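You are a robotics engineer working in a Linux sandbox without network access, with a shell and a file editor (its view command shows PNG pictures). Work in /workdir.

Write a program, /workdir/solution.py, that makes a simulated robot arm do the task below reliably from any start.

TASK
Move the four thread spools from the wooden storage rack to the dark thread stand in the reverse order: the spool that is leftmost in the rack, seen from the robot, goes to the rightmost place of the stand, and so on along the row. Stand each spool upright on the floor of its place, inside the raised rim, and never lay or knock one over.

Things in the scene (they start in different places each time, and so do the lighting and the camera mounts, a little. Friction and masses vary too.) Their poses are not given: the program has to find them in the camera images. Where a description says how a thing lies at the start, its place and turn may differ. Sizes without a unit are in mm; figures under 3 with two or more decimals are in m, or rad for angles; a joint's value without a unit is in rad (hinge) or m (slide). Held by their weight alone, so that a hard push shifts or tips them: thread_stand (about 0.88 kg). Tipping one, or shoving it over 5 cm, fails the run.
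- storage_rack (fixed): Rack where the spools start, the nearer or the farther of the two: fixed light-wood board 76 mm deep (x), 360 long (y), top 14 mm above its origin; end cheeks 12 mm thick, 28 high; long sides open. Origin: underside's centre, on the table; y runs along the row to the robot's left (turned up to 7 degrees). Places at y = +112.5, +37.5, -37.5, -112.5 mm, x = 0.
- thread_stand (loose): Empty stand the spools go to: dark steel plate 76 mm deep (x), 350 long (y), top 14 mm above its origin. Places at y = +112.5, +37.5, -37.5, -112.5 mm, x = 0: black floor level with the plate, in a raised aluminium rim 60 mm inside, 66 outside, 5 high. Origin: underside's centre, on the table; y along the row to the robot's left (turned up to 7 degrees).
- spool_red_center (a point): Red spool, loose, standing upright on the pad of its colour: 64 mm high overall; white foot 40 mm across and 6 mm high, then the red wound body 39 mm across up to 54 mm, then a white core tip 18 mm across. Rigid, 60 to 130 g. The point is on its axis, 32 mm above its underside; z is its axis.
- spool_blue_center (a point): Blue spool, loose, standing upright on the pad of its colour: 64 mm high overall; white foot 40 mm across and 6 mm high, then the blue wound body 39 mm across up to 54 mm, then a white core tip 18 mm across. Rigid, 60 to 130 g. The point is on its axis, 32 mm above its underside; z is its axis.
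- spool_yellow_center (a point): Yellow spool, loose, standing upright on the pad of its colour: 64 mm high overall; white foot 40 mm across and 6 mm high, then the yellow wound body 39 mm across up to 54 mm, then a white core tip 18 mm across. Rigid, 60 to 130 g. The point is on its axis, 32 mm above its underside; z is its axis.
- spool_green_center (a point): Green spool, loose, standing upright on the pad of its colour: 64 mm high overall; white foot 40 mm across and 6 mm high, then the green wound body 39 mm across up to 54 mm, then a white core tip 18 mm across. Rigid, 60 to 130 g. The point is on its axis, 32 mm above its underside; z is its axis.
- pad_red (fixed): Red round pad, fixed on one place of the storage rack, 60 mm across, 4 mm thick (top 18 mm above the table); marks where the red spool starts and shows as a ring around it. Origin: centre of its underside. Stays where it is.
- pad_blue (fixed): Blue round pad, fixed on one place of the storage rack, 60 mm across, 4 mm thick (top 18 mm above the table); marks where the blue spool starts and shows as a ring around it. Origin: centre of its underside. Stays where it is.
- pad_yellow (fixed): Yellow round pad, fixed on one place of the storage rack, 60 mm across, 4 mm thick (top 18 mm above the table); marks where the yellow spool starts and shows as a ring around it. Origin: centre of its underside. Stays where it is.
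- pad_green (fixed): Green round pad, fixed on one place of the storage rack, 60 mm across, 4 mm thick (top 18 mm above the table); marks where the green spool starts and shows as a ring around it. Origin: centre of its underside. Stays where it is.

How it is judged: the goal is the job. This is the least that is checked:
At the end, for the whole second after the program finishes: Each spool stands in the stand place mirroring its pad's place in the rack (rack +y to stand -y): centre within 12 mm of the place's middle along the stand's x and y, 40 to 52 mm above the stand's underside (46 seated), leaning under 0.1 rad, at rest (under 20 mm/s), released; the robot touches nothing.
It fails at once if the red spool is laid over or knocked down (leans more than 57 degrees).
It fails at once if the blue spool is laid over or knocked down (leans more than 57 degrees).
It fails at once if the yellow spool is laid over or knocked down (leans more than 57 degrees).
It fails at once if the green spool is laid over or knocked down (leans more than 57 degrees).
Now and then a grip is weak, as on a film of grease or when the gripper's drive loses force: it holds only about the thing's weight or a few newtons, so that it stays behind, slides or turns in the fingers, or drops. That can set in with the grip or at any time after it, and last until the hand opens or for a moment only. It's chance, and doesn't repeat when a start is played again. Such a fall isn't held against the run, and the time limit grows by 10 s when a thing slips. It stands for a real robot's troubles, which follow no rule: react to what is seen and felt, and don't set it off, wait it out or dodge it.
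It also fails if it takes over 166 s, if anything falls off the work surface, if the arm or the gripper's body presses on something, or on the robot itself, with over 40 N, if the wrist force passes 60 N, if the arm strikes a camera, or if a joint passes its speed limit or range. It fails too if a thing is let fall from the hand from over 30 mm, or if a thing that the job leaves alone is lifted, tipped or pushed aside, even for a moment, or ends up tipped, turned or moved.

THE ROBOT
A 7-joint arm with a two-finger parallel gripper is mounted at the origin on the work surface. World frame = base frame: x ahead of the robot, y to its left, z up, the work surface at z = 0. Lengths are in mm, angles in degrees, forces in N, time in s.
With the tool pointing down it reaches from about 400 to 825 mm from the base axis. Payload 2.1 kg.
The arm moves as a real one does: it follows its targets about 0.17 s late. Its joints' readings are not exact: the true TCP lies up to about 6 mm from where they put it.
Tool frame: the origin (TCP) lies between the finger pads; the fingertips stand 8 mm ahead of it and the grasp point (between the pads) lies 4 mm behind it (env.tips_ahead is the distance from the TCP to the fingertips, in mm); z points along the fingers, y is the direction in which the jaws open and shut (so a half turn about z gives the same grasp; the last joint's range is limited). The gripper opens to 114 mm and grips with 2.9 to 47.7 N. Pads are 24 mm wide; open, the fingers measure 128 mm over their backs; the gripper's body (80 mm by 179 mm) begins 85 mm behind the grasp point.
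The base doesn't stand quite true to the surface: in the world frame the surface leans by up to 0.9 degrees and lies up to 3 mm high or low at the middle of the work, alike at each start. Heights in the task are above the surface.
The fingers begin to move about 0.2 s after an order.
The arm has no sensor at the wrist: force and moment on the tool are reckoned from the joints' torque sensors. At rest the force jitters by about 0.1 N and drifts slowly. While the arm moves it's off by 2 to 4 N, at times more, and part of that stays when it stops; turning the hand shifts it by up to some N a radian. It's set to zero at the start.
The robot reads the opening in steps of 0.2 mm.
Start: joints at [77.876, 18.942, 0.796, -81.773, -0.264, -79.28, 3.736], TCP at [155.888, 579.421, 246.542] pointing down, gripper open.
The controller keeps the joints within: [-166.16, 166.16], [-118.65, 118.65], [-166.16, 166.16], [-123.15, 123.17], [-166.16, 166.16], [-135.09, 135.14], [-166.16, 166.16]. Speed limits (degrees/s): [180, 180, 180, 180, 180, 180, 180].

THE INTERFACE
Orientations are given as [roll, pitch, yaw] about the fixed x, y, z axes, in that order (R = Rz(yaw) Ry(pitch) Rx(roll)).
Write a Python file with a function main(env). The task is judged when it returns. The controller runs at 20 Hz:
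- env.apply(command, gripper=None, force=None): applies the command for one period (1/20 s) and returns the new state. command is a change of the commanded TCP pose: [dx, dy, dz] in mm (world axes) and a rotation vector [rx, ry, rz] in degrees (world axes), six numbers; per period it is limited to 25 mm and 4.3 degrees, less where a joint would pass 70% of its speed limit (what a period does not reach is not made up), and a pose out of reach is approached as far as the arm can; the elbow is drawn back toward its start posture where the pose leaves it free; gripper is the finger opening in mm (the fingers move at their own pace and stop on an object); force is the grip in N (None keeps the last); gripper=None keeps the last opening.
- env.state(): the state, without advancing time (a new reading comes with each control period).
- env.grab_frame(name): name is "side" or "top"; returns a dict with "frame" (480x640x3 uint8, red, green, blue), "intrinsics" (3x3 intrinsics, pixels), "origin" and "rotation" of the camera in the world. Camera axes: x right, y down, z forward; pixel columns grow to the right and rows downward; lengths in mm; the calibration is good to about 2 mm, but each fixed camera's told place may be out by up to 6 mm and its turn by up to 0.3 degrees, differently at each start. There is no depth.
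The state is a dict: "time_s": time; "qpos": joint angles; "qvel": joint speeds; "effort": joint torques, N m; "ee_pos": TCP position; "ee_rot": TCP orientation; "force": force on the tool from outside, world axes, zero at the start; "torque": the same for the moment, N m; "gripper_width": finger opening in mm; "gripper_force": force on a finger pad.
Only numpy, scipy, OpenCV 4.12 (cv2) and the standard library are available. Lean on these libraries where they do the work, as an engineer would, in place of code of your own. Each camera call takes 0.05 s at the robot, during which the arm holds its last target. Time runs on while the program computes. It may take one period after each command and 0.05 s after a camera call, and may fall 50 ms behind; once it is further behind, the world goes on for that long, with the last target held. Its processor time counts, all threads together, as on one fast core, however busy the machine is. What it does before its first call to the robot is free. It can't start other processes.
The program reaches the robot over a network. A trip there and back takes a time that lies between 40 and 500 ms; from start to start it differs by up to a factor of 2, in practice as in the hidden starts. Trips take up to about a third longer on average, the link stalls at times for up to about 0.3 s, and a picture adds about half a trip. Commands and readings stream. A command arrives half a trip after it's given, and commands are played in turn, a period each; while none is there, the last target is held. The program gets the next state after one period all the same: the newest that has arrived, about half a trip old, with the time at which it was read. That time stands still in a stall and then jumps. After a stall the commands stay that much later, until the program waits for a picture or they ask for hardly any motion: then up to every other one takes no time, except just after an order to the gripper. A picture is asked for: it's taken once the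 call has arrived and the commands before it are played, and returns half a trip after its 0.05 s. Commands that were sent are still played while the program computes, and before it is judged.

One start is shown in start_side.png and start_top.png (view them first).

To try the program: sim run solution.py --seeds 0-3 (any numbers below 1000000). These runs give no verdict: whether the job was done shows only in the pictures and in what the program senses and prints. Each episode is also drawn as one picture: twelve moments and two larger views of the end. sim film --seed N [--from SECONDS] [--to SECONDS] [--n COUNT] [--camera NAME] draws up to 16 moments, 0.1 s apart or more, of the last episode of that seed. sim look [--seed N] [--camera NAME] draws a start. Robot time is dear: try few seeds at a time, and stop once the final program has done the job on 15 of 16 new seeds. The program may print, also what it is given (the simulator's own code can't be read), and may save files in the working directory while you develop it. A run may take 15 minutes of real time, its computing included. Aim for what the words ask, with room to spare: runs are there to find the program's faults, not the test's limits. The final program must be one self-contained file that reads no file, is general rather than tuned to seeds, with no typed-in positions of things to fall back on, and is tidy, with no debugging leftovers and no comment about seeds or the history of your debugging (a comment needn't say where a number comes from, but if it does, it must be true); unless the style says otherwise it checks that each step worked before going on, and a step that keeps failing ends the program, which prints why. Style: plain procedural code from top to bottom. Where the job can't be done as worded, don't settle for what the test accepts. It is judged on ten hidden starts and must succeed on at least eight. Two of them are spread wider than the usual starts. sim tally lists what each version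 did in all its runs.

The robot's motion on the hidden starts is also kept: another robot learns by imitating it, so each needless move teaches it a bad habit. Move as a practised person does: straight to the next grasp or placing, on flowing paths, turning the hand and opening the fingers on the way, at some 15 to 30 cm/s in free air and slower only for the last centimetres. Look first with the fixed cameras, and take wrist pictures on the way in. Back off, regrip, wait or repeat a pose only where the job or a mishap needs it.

View /workdir/start_side.png

View /workdir/start_top.png

```bash
cd /workdir; ls -la; sim --help; sim run --help; sim look --help; python3 -V; nproc
```

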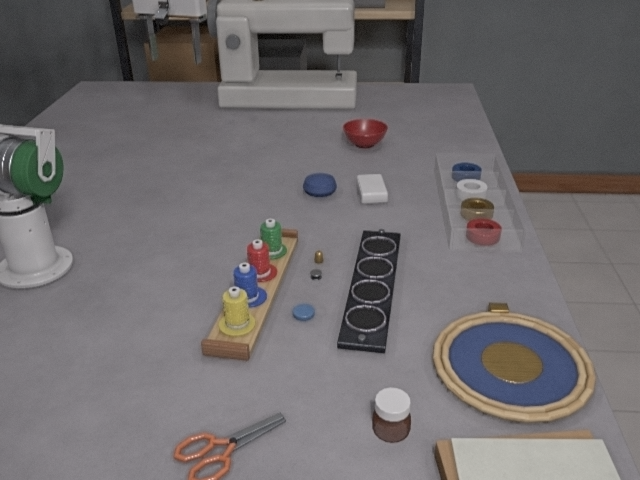

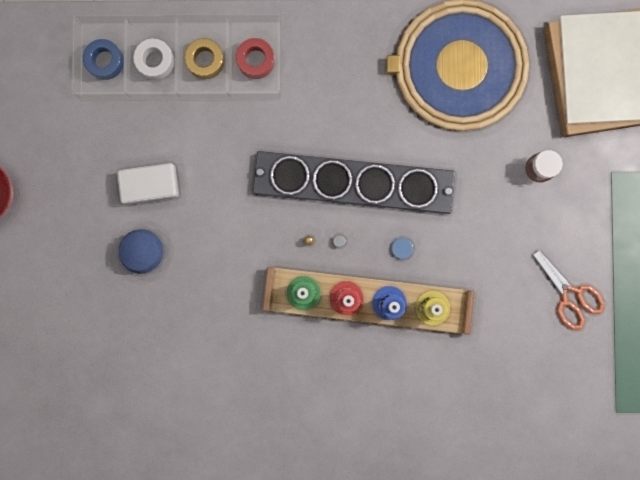

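```text
total 740
drwxr-xr-x  3 agent agent   4096 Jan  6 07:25 .
drwxr-xr-x 23 root  root    4096 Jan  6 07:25 ..
drwxr-xr-x  2 agent agent   4096 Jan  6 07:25 pics
-rw-r--r--  1 agent agent 384034 Jan  1  1970 start_side.png
-rw-r--r--  1 agent agent 358442 Jan  1  1970 start_top.png
usage: sim [-h] {run,look,film,tally} ...

positional arguments:
  {run,look,film,tally}

options:
  -h, --help            show this help message and exit
usage: sim run [-h] [--seeds SEEDS] [--film] program

positional arguments:
  program

options:
  -h, --help     show this help message and exit
  --seeds SEEDS
  --film
usage: sim look [-h] [--seed SEED] [--camera CAMERA]

options:
  -h, --help       show this help message and exit
  --seed SEED
  --camera CAMERA
Python 3.13.15
4
```

```bash
cd /workdir; mkdir -p data; cat > cap.py <<'E'
import numpy as np, pickle, time, os
def main(env):
    s=env.state(); print(s, env.tips_ahead, [a for a in dir(env) if not a.startswith('_')])
    d={}
    for n in ('top','side'):
        d[n]=env.grab_frame(n); print(env.state()['time_s'], {k:v for k,v in d[n].items() if k!='frame'})
    pickle.dump(d,open('data/cap_%d.pkl'%len(os.listdir('data')),'wb'))
E
sim run cap.py --seeds 0-5; ls data pics; sim look --seed 7
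```

```text
seed 0: ran (2.51 s)
  peaks (forces smoothed over 0.04 s; joint_speed as a share of its limit): {'wrist_N': 0.19, 'joint_speed': 0.0}
  printed:
    {'time_s': 0.0, 'qpos': array([ 7.79332952e+01,  1.91782484e+01,  9.89462346e-01, -8.20160908e+01,
            2.01715775e-04, -7.91161047e+01,  3.75068915e+00]), 'qvel': array([-0.07394136,  0.16135913, -0.12784971, -0.23072669,  0.29122847,
            0.29898107,  0.020237  ]), 'effort': array([ 1.58552735e-02, -1.90121990e+01, -9.09616102e-01,  1.00731501e+01,
           -4.40556759e-01, -2.64997003e-04,  1.20213631e-02]), 'ee_pos': array([151.91975709, 579.84175308, 241.92491323]), 'ee_rot': array([-179.69559596,    0.32840417,   75.11887118]), 'force': array([0., 0., 0.]), 'torque': array([-0.00172107, -0.00111325, -0.00258876]), 'gripper_force': 0.0, 'gripper_width': 113.62799999999999} 8.0 ['Unreachable', 'apply', 'grab_frame', 'state', 'tips_ahead']
    0.4167 {'intrinsics': array([[696.76206028,   0.        , 312.28138972],
           [  0.        , 696.76206028, 241.66411934],
           [  0.        ,   0.        ,   1.        ]]), 'origin': array([ 474.95433363,   34.31164498, 1199.50987785]), 'rotation': array([-176.51842264,   -0.66427039,  -90.41998306])}
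    1.0333 {'intrinsics': array([[636.04127539,   0.        , 314.50719243],
           [  0.        , 636.04127539, 237.81650974],
           [  0.        ,   0.        ,   1.        ]]), 'origin': array([ 611.62914506, -944.55784771,  658.86227446]), 'rotation': array([-121.64714175,   -0.22657721,    4.042946  ])}
seed 1: ran (2.08 s)
  peaks (forces smoothed over 0.04 s; joint_speed as a share of its limit): {'wrist_N': 0.19, 'joint_speed': 0.0}
  printed:
    {'time_s': 0.0, 'qpos': array([ 7.79339401e+01,  1.91788394e+01,  9.88562928e-01, -8.20167327e+01,
            3.83901707e-04, -7.91143988e+01,  3.74941439e+00]), 'qvel': array([-0.04125745,  0.24436455,  0.29857532, -0.03737031,  0.31928455,
            0.12932608,  0.08427073]), 'effort': array([ 1.75997239e-02, -1.89992186e+01, -9.03375966e-01,  1.00886018e+01,
           -4.28994012e-01,  4.72037379e-03,  1.18181255e-02]), 'ee_pos': array([151.92149067, 579.84583556, 241.91411752]), 'ee_rot': array([-179.69566491,    0.32792348,   75.11989954]), 'force': array([0., 0., 0.]), 'torque': array([ 0.00255461, -0.00584484,  0.00172925]), 'gripper_force': 0.0, 'gripper_width': 113.62799999999999} 8.0 ['Unreachable', 'apply', 'grab_frame', 'state', 'tips_ahead']
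    0.2833 {'intrinsics': array([[696.76206028,   0.        , 312.28138972],
           [  0.        , 696.76206028, 241.66411934],
           [  0.        ,   0.        ,   1.        ]]), 'origin': array([ 457.52789359,   45.08237056, 1220.53482752]), 'rotation': array([-175.9425371 ,   -0.41636894,  -91.15405475])}
    0.6667 {'intrinsics': array([[636.04127539,   0.        , 314.50719243],
           [  0.        , 636.04127539, 237.81650974],
           [  0.        ,   0.        ,   1.        ]]), 'origin': array([ 611.25011897, -930.09377849,  673.14657   ]), 'rotation': array([-122.45809862,    1.61481481,    2.96634674])}
seed 2: ran (2.11 s)
  peaks (forces smoothed over 0.04 s; joint_speed as a share of its limit): {'wrist_N': 0.19, 'joint_speed': 0.0}
  printed:
    {'time_s': 0.0, 'qpos': array([ 7.79348082e+01,  1.91788615e+01,  9.88977723e-01, -8.20161509e+01,
           -3.17771021e-04, -7.91138814e+01,  3.74984420e+00]), 'qvel': array([ 0.28889471,  0.33354142,  0.19119959, -0.39367084,  0.29169324,
            0.01528212,  0.01518097]), 'effort': array([ 1.56211027e-02, -1.90111331e+01, -9.22776152e-01,  1.00730085e+01,
           -4.37000649e-01,  6.15962110e-04, -2.01895730e-03]), 'ee_pos': array([151.91426902, 579.8560504 , 241.91853793]), 'ee_rot': array([-179.69614731,    0.32681188,   75.12085681]), 'force': array([0., 0., 0.]), 'torque': array([ 0.00064337,  0.00335651, -0.00182808]), 'gripper_force': 0.0, 'gripper_width': 113.62799999999999} 8.0 ['Unreachable', 'apply', 'grab_frame', 'state', 'tips_ahead']
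    0.2833 {'intrinsics': array([[696.76206028,   0.        , 312.28138972],
           [  0.        , 696.76206028, 241.66411934],
           [  0.        ,   0.        ,   1.        ]]), 'origin': array([ 468.97698489,   62.08672516, 1225.64104735]), 'rotation': array([-176.23799538,   -2.00698493,  -89.15640271])}
    0.6833 {'intrinsics': array([[636.04127539,   0.        , 314.50719243],
           [  0.        , 636.04127539, 237.81650974],
           [  0.        ,   0.        ,   1.        ]]), 'origin': array([ 607.60580166, -925.95774086,  694.87916712]), 'rotation': array([-123.95297345,   -0.47323581,    3.49419221])}
seed 3: ran (2.03 s)
  peaks (forces smoothed over 0.04 s; joint_speed as a share of its limit): {'wrist_N': 0.19, 'joint_speed': 0.0}
  printed:
    {'time_s': 0.0, 'qpos': array([ 7.79341827e+01,  1.91787454e+01,  9.88333567e-01, -8.20162242e+01,
            1.25191446e-03, -7.91147387e+01,  3.75004756e+00]), 'qvel': array([ 0.17222677,  0.37765333,  0.01314768, -0.34163121,  0.18340817,
           -0.17632307, -0.01396616]), 'effort': array([ 2.87995598e-02, -1.90055900e+01, -9.15999245e-01,  1.00611542e+01,
           -4.37338115e-01,  8.15009354e-03,  1.45271838e-02]), 'ee_pos': array([151.91661831, 579.84819037, 241.91864103]), 'ee_rot': array([-179.69487852,    0.32771757,   75.11912739]), 'force': array([0., 0., 0.]), 'torque': array([-0.00170021, -0.00236359, -0.00361435]), 'gripper_force': 0.0, 'gripper_width': 113.62799999999999} 8.0 ['Unreachable', 'apply', 'grab_frame', 'state', 'tips_ahead']
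    0.25 {'intrinsics': array([[696.76206028,   0.        , 312.28138972],
           [  0.        , 696.76206028, 241.66411934],
           [  0.        ,   0.        ,   1.        ]]), 'origin': array([ 482.01035232,   45.29755917, 1226.66026063]), 'rotation': array([-1.77946557e+02, -8.46403645e-03, -8.86589806e+01])}
    0.6333 {'intrinsics': array([[636.04127539,   0.        , 314.50719243],
           [  0.        , 636.04127539, 237.81650974],
           [  0.        ,   0.        ,   1.        ]]), 'origin': array([ 591.17793396, -920.69764372,  659.41048819]), 'rotation': array([-122.08244101,   -0.2462161 ,    3.72008955])}
seed 4: ran (2.28 s)
  peaks (forces smoothed over 0.04 s; joint_speed as a share of its limit): {'wrist_N': 0.19, 'joint_speed': 0.0}
  printed:
    {'time_s': 0.0, 'qpos': array([ 7.79340921e+01,  1.91788666e+01,  9.88795605e-01, -8.20157071e+01,
            5.18434658e-04, -7.91147826e+01,  3.74864802e+00]), 'qvel': array([ 0.08494406,  0.15467184, -0.04535475, -0.17801396,  0.26913019,
           -0.08510124, -0.01454567]), 'effort': array([ 2.02793332e-02, -1.90216382e+01, -9.20742693e-01,  1.00753890e+01,
           -4.43243045e-01,  1.77043527e-02, -5.16344986e-03]), 'ee_pos': array([151.91813163, 579.85238942, 241.92153884]), 'ee_rot': array([-179.69541188,    0.32731857,   75.12100933]), 'force': array([0., 0., 0.]), 'torque': array([ 0.00671335, -0.00482181,  0.00720937]), 'gripper_force': 0.0, 'gripper_width': 113.62799999999999} 8.0 ['Unreachable', 'apply', 'grab_frame', 'state', 'tips_ahead']
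    0.35 {'intrinsics': array([[696.76206028,   0.        , 312.28138972],
           [  0.        , 696.76206028, 241.66411934],
           [  0.        ,   0.        ,   1.        ]]), 'origin': array([ 458.59700595,   32.0119454 , 1224.04292325]), 'rotation': array([-175.73490518,    0.33048744,  -89.31151599])}
    0.8167 {'intrinsics': array([[636.04127539,   0.        , 314.50719243],
           [  0.        , 636.04127539, 237.81650974],
           [  0.        ,   0.        ,   1.        ]]), 'origin': array([ 626.93869121, -957.09901584,  687.88512883]), 'rotation': array([-122.21433305,    0.18837671,    6.32714008])}
seed 5: ran (2.42 s)
  peaks (forces smoothed over 0.04 s; joint_speed as a share of its limit): {'wrist_N': 0.19, 'joint_speed': 0.0}
  printed:
    {'time_s': 0.0, 'qpos': array([ 7.79342313e+01,  1.91781827e+01,  9.88627908e-01, -8.20172077e+01,
            6.40950137e-04, -7.91155930e+01,  3.74845268e+00]), 'qvel': array([ 0.03993902,  0.05580107,  0.12522238, -0.23421091,  0.28192754,
           -0.32222407, -0.1441325 ]), 'effort': array([ 2.56934123e-02, -1.90247909e+01, -9.08845980e-01,  1.00551794e+01,
           -4.45585383e-01, -2.60769127e-03,  1.73184551e-02]), 'ee_pos': array([151.91440891, 579.83656913, 241.91717533]), 'ee_rot': array([-179.69546332,    0.32894582,   75.12117448]), 'force': array([0., 0., 0.]), 'torque': array([-0.00056735,  0.00151863,  0.00243438]), 'gripper_force': 0.0, 'gripper_width': 113.62799999999999} 8.0 ['Unreachable', 'apply', 'grab_frame', 'state', 'tips_ahead']
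    0.3917 {'intrinsics': array([[696.76206028,   0.        , 312.28138972],
           [  0.        , 696.76206028, 241.66411934],
           [  0.        ,   0.        ,   1.        ]]), 'origin': array([ 467.44709496,   56.84058713, 1211.4478299 ]), 'rotation': array([-176.78817016,   -1.55463886,  -90.92423228])}
    0.9417 {'intrinsics': array([[636.04127539,   0.        , 314.50719243],
           [  0.        , 636.04127539, 237.81650974],
           [  0.        ,   0.        ,   1.        ]]), 'origin': array([ 594.29601856, -933.35304412,  678.68674565]), 'rotation': array([-121.64319964,    1.45427967,    2.72788224])}
6 run
data:
cap_0.pkl
cap_1.pkl
cap_2.pkl
cap_3.pkl
cap_4.pkl
cap_5.pkl

pics:
picture: /workdir/pics/look_1.png
```

```bash
cd /workdir; cat > mont.py <<'E'
import pickle,cv2,numpy as np
for n in ('top','side'):
    im=[pickle.load(open(f'data/cap_{i}.pkl','rb'))[n]['frame'][...,::-1] for i in range(6)]
    cv2.imwrite(f'pics/m_{n}.png',np.vstack([np.hstack(im[:3]),np.hstack(im[3:])]))
E
python3 mont.py
```

View /workdir/pics/m_top.png

View /workdir/pics/m_side.png

View /workdir/pics/look_1.png

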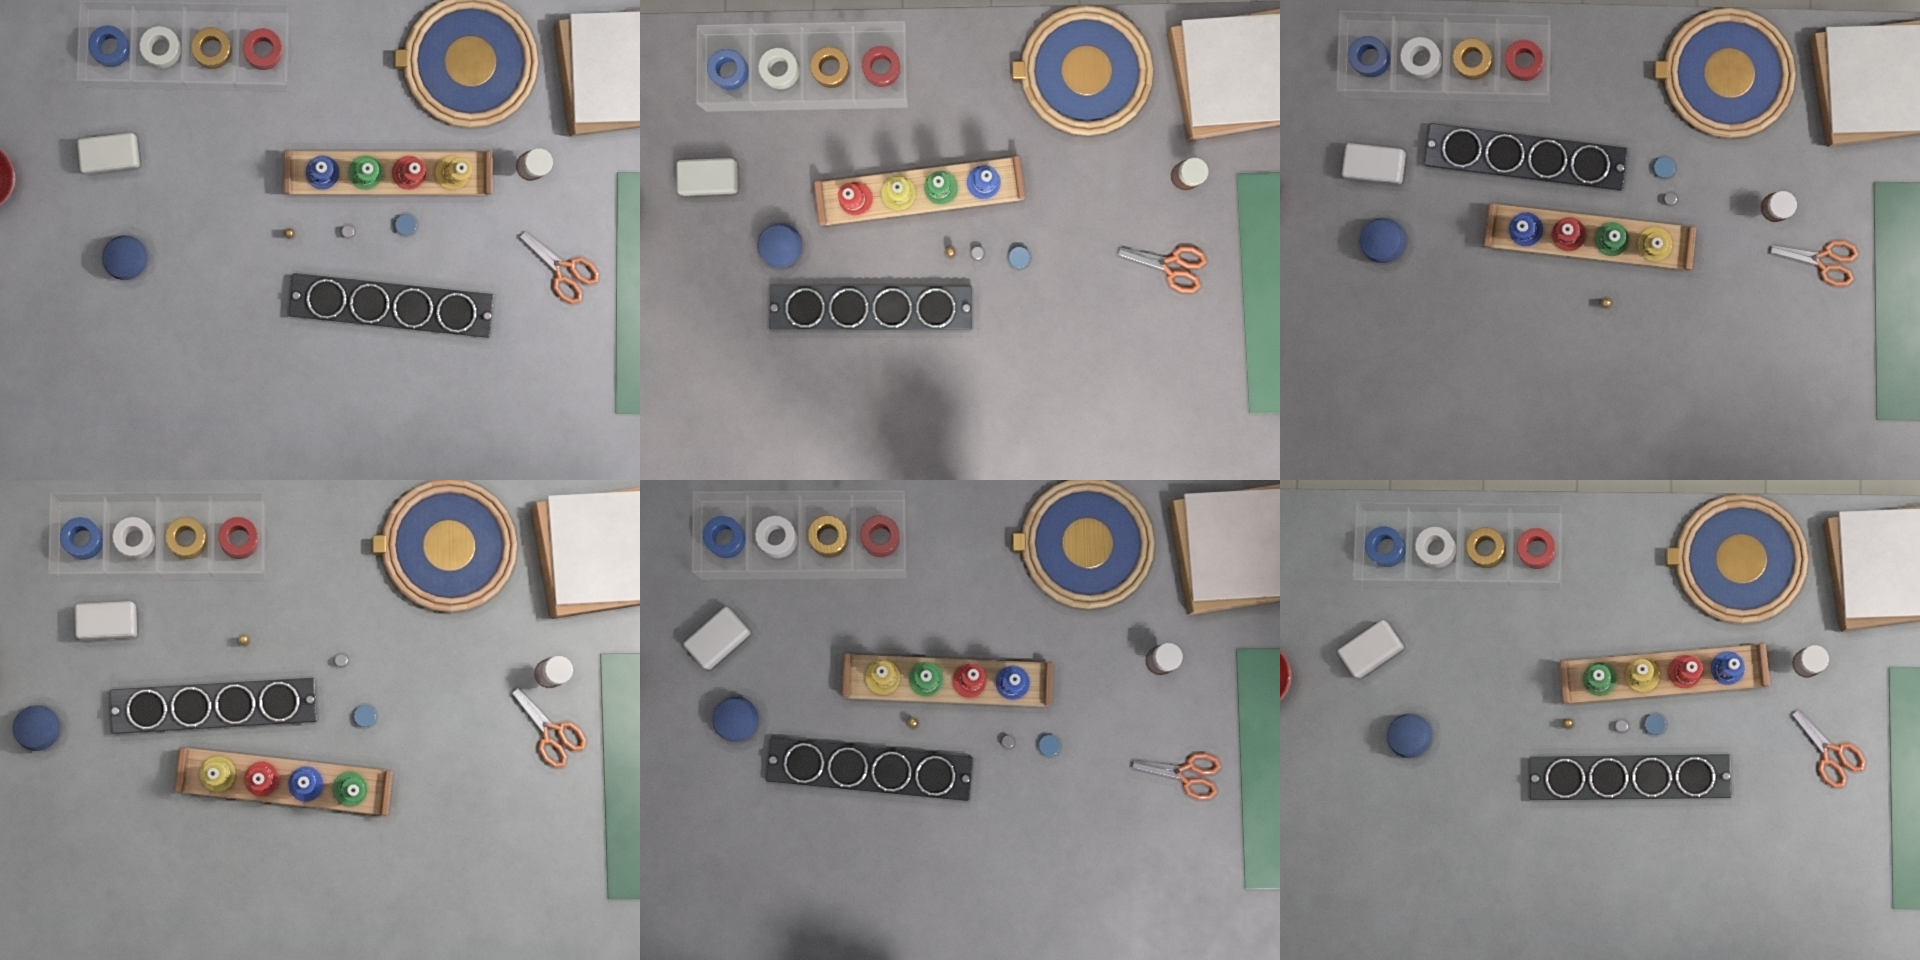

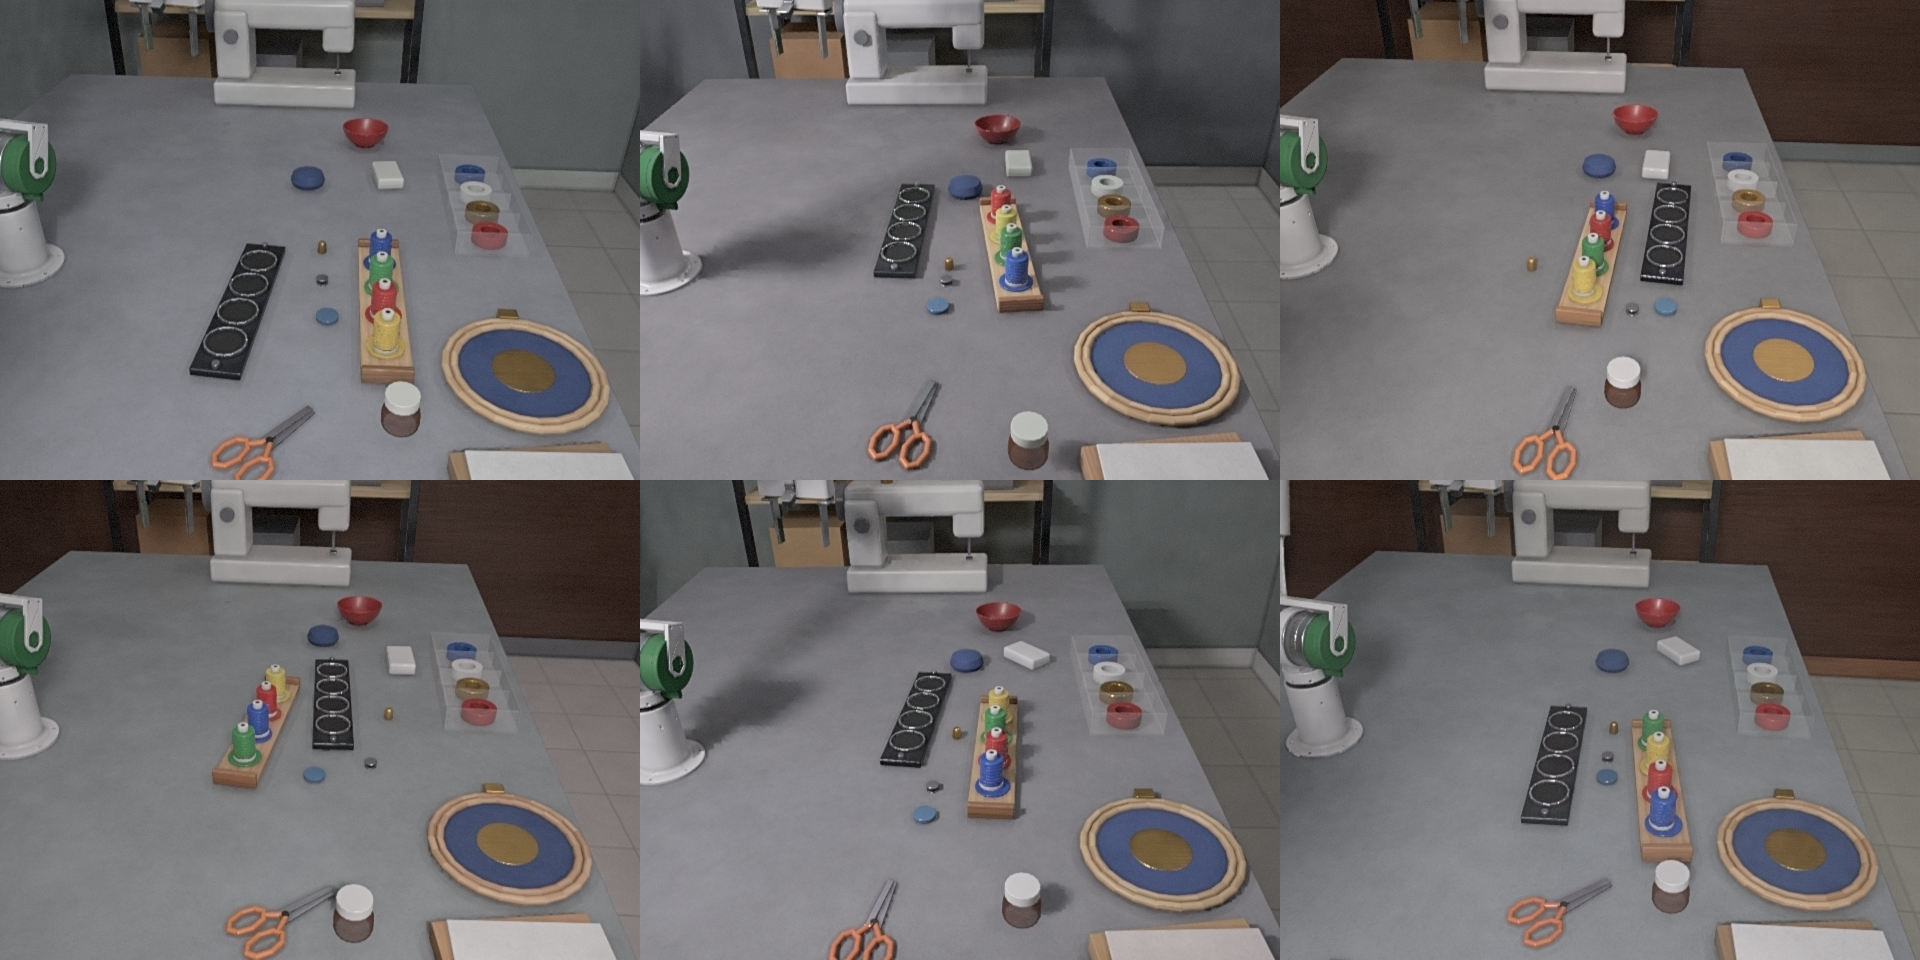

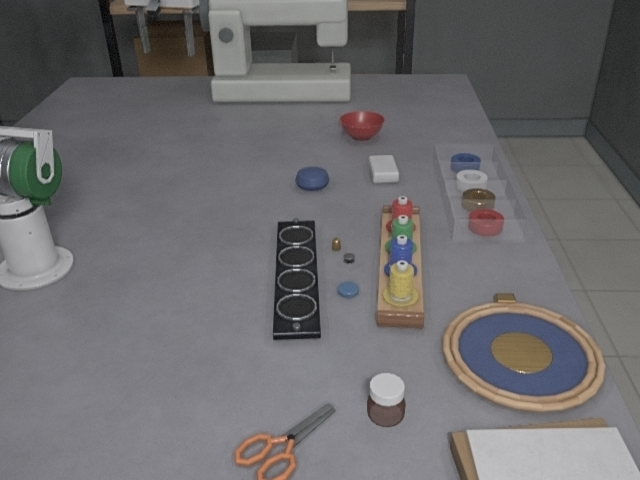

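```bash
cd /workdir; cat > z.py <<'E'
import pickle,cv2,numpy as np
rows=[]
for i,(a,b) in {0:((270,130),(170,210)),1:((110,150),(210,165)),4:((110,160),(210,170))}.items():
    d=pickle.load(open(f'data/cap_{i}.pkl','rb'))
    t=d['top']['frame'][a[1]:a[1]+200,a[0]:a[0]+300,::-1]; s=d['side']['frame'][b[1]:b[1]+200,b[0]:b[0]+300,::-1]
    rows.append(cv2.resize(np.hstack([t,s]),None,fx=3,fy=3,interpolation=cv2.INTER_CUBIC))
cv2.imwrite('pics/z.png',np.vstack(rows))
E
python3 z.py
```

View /workdir/pics/z.png

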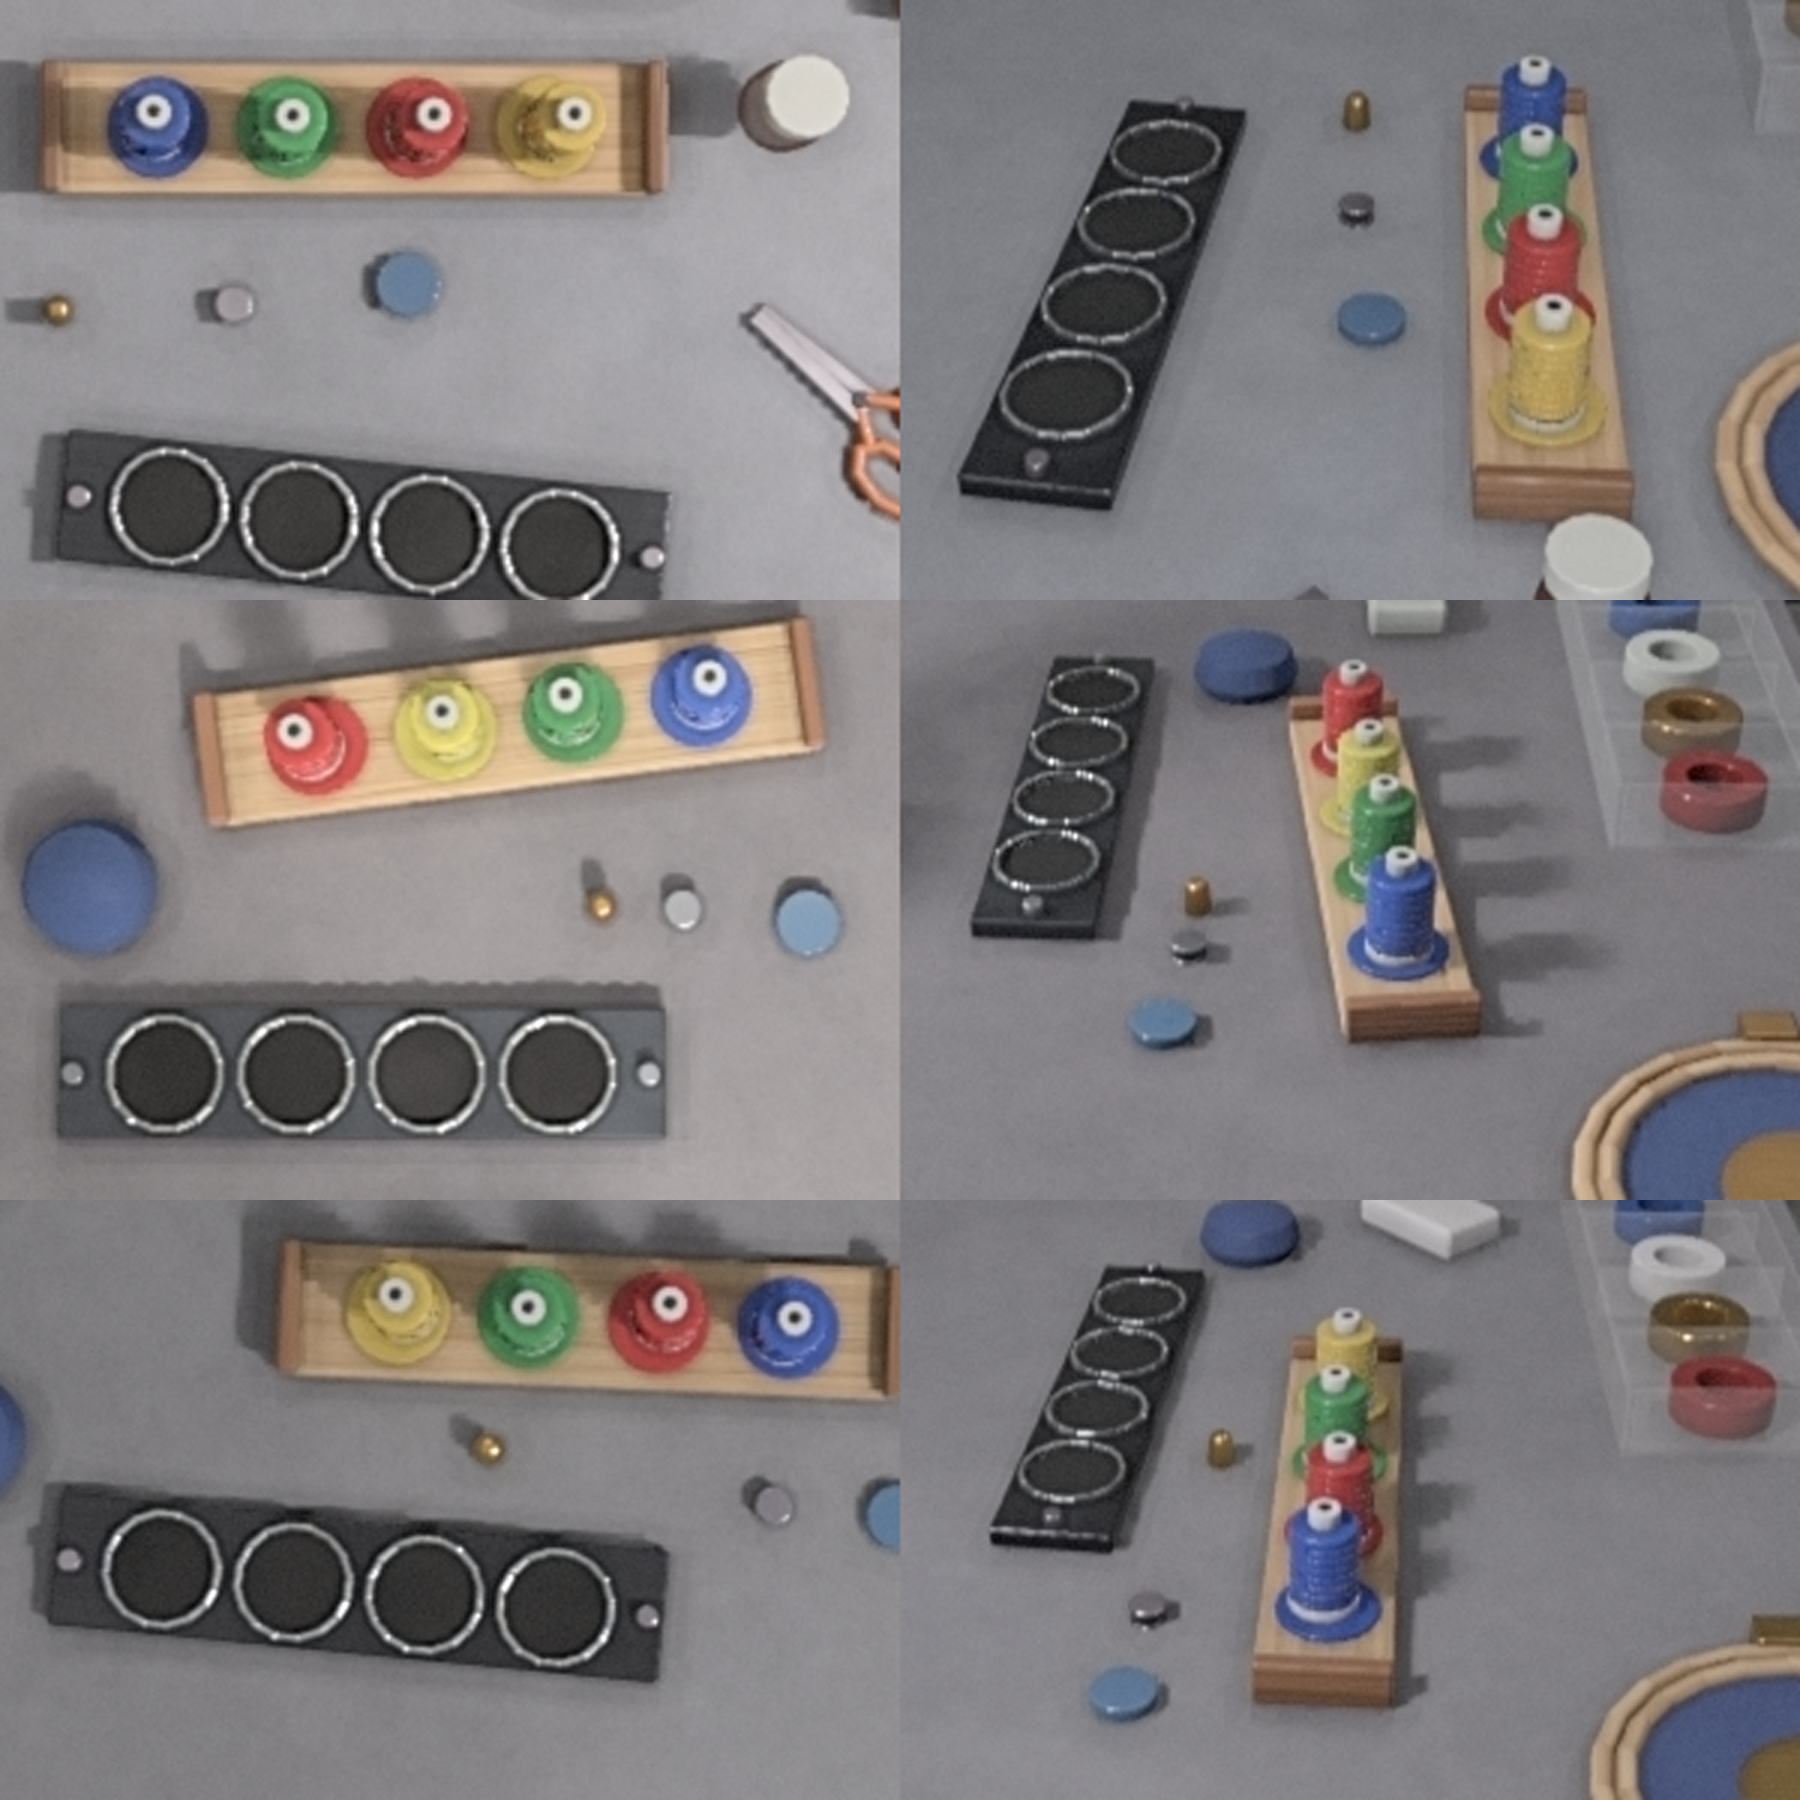

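```bash
cd /workdir; cat > per.py <<'E'
import cv2, numpy as np
from scipy.spatial.transform import Rotation
from scipy.ndimage import map_coordinates
from scipy.optimize import minimize
PLACES=np.array([112.5,37.5,-37.5,-112.5])
HUES={'red':178,'yellow':26,'green':68,'blue':112}
def cam(shot):
    return shot['intrinsics'],Rotation.from_euler('xyz',shot['rotation'],degrees=True).as_matrix(),np.array(shot['origin'],float)
def project(c,P):
    K,R,o=c; q=(np.asarray(P,float)-o)@R@K.T; return q[...,:2]/q[...,2:]
def plan(img,c,z,x0,y0,nx,ny,step):
    K,R,o=c
    H=K@R.T@np.array([[0,step,x0-o[0]],[step,0,y0-o[1]],[0,0,z-o[2]]])
    return cv2.warpPerspective(img,H,(ny,nx),flags=cv2.INTER_LINEAR|cv2.WARP_INVERSE_MAP,borderMode=cv2.BORDER_REPLICATE)
def radial(rs,vals,step):
    n=int(rs[-1]/step); g=np.arange(-n,n+1)*step
    return np.interp(np.hypot(*np.meshgrid(g,g)),rs,vals).astype(np.float32)
def ncc(im,t):
    n=t.shape[0]//2
    return cv2.matchTemplate(cv2.copyMakeBorder(im,n,n,n,n,cv2.BORDER_REPLICATE),t,cv2.TM_CCOEFF_NORMED)
def peak(s):
    i,j=np.unravel_index(np.argmax(s[1:-1,1:-1]),(s.shape[0]-2,s.shape[1]-2)); i+=1;j+=1
    f=lambda a,b,c:np.clip(.5*(a-c)/min(a-2*b+c,-1e-6),-.5,.5)
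    return np.array([i+f(*s[i-1:i+2,j]),j+f(*s[i,j-1:j+2])]),s[i,j]
def find_spools(img,c):
    st=1.5;x0,y0=280,-450
    v=plan(img,c,82,x0,y0,380,600,st)
    s=ncc(v.min(2).astype(np.float32),radial([0,2.5,5,8,10.5,13],[0,0,1,1,.1,.1],st))
    hsv=cv2.cvtColor(v,cv2.COLOR_RGB2HSV).astype(int)
    k=radial([0,10,11,16,17],[0,0,1,1,0],st);k/=k.sum()
    out={}
    for n,h in HUES.items():
        m=((abs((hsv[...,0]-h+90)%180-90)<(14))&(hsv[...,1]>80)).astype(np.float32)
        f=cv2.filter2D(m,-1,k)
        p,sc=peak(s*(cv2.dilate(f,np.ones((3,3)))>.6)); out[n]=(p*st+[x0,y0],sc)
    return out
def find_stand(img,c):
    st=2.;x0,y0=280,-450
    v=plan(img,c,19,x0,y0,285,450,st).min(2).astype(np.float32)
    s=ncc(v,radial([0,28.5,31.5,34.5,37],[0,0,1,.15,.15],st))
    best=(-1,)
    for a in np.radians(np.arange(-16,16.1,1)):
        t=sum(cv2.warpAffine(s,np.float32([[1,0,-d*np.cos(a)/st],[0,1,d*np.sin(a)/st]]),s.shape[::-1]) for d in PLACES)/4
        p,sc=peak(t)
        if sc>best[0]:best=(sc,*(p*st+[x0,y0]),a)
    return best
def rings(img,c,pose):
    g=cv2.GaussianBlur(img.min(2).astype(np.float32),(0,0),.7)
    th=np.linspace(0,2*np.pi,60,endpoint=False)
    def cost(p):
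        a=p[2]/100
        cs=p[:2]+PLACES[:,None]*[-np.sin(a),np.cos(a)]
        P=(cs[:,None]+31.5*np.c_[np.cos(th),np.sin(th)]).reshape(-1,2)
        uv=project(c,np.c_[P,np.full(len(P),18.5)])
        return -map_coordinates(g,uv.T[::-1],order=1).mean()
    p0=np.array([pose[0],pose[1],pose[2]*100])
    r=minimize(cost,p0,method='Nelder-Mead',options=dict(initial_simplex=p0+np.vstack([np.zeros(3),np.eye(3)]),xatol=.05,fatol=.01))
    return r.x
if __name__=='__main__':
    import pickle,time
    np.set_printoptions(precision=1,suppress=True)
    for i in range(6):
        d=pickle.load(open(f'data/cap_{i}.pkl','rb'));R={}
        for n in ('top','side'):
            t=time.time();c=cam(d[n]);im=d[n]['frame']
            sp=find_spools(im,c);b=find_stand(im,c);r=rings(im,c,b[1:])
            print(i,n,[(k[0],v[0],round(float(v[1]),2)) for k,v in sp.items()],round(float(b[0]),2),r,round(time.time()-t,2))
            R[n]=np.array([v[0] for v in sp.values()]+[r[:2]])
        print('   diff',(R['side']-R['top']).round(1).tolist())
E
python3 per.py
```

```text
0 top [('r', array([ 649.3, -119.6]), 0.95), ('y', array([ 651.6, -196.9]), 0.88), ('g', array([646.9, -41.8]), 0.94), ('b', array([647.3,  34.7]), 0.96)] 0.76 [418.8 -92.8  -8.2] 0.31
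0 side [('r', array([ 649. , -129.8]), 0.57), ('y', array([ 650.9, -204. ]), 0.46), ('g', array([646.7, -57.5]), 0.49), ('b', array([647.4,  17.3]), 0.57)] 0.51 [421.7 -90.4  -8.5] 0.26
   diff [[-0.3, -10.3], [-0.7, -7.1], [-0.2, -15.7], [0.1, -17.4], [2.9, 2.5]]
1 top [('r', array([621.2, 205.5]), 0.94), ('y', array([630.4, 124.4]), 0.89), ('g', array([637.9,  56.6]), 0.94), ('b', array([646.6, -22.8]), 0.93)] 0.85 [432.  177.9  -2.1] 0.26
1 side [('r', array([ 493.5, -441.7]), 0.57), ('y', array([623.8,  69.9]), 0.37), ('g', array([640.7,  10.8]), 0.24), ('b', array([838.2, 265.3]), 0.45)] 0.51 [439.  161.5  -2.3] 0.26
   diff [[-127.7, -647.1], [-6.5, -54.5], [2.8, -45.8], [191.7, 288.1], [7.0, -16.3]]
2 top [('r', array([565.4,  64.5]), 0.96), ('y', array([545.4, -84. ]), 0.94), ('g', array([555.9, -13.1]), 0.96), ('b', array([569.3, 139. ]), 0.95)] 0.83 [697.6 138.8 -10.6] 0.29
2 side [('r', array([563. ,  54.2]), 0.55), ('y', array([ 573.7, -197.9]), 0.55), ('g', array([552.2, -47.7]), 0.26), ('b', array([566.6, 125.3]), 0.56)] 0.58 [694.3 140.8 -10.3] 0.25
   diff [[-2.4, -10.3], [28.3, -113.9], [-3.7, -34.6], [-2.7, -13.7], [-3.4, 2.0]]
3 top [('r', array([452.9, 108.3]), 0.96), ('y', array([461.8, 180.5]), 0.93), ('g', array([433.4, -43.4]), 0.95), ('b', array([446.9,  36.2]), 0.96)] 0.84 [576.5 189.    5.2] 0.28
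3 side [('r', array([448.6,  93.8]), 0.52), ('y', array([482.2,  53.3]), 0.47), ('g', array([ 441.6, -102. ]), 0.32), ('b', array([443.1,  21.9]), 0.56)] 0.6 [570.2 185.5   5.5] 0.26
   diff [[-4.3, -14.5], [20.5, -127.2], [8.2, -58.6], [-3.8, -14.3], [-6.3, -3.4]]
4 top [('r', array([607.7,  -9.9]), 0.92), ('y', array([614.4, 138.9]), 0.91), ('g', array([606.4,  67.2]), 0.94), ('b', array([598.8, -77.7]), 0.93)] 0.79 [455.2 165.9 -11.4] 0.25
4 side [('r', array([ 461. , -448.9]), 0.52), ('y', array([605.9,  75.4]), 0.42), ('g', array([603.7,  42.4]), 0.2), ('b', array([539. , 254.8]), 0.5)] 0.59 [452.4 169.4 -11. ] 0.25
   diff [[-146.7, -439.0], [-8.4, -63.5], [-2.8, -24.8], [-59.8, 332.5], [-2.8, 3.5]]
5 top [('r', array([ 637.2, -123.2]), 0.96), ('y', array([632.4, -41.9]), 0.93), ('g', array([621.4,  30.4]), 0.95), ('b', array([ 643. , -193.1]), 0.94)] 0.83 [453.7 -26.2   2.4] 0.26
5 side [('r', array([ 638.9, -134.6]), 0.58), ('y', array([ 639. , -121.1]), 0.54), ('g', array([ 281.5, -448.5]), -0.0), ('b', array([ 645. , -204.6]), 0.55)] 0.66 [454.1 -26.8   3.1] 0.32
   diff [[1.7, -11.4], [6.6, -79.2], [-339.9, -478.9], [2.0, -11.6], [0.4, -0.6]]
```

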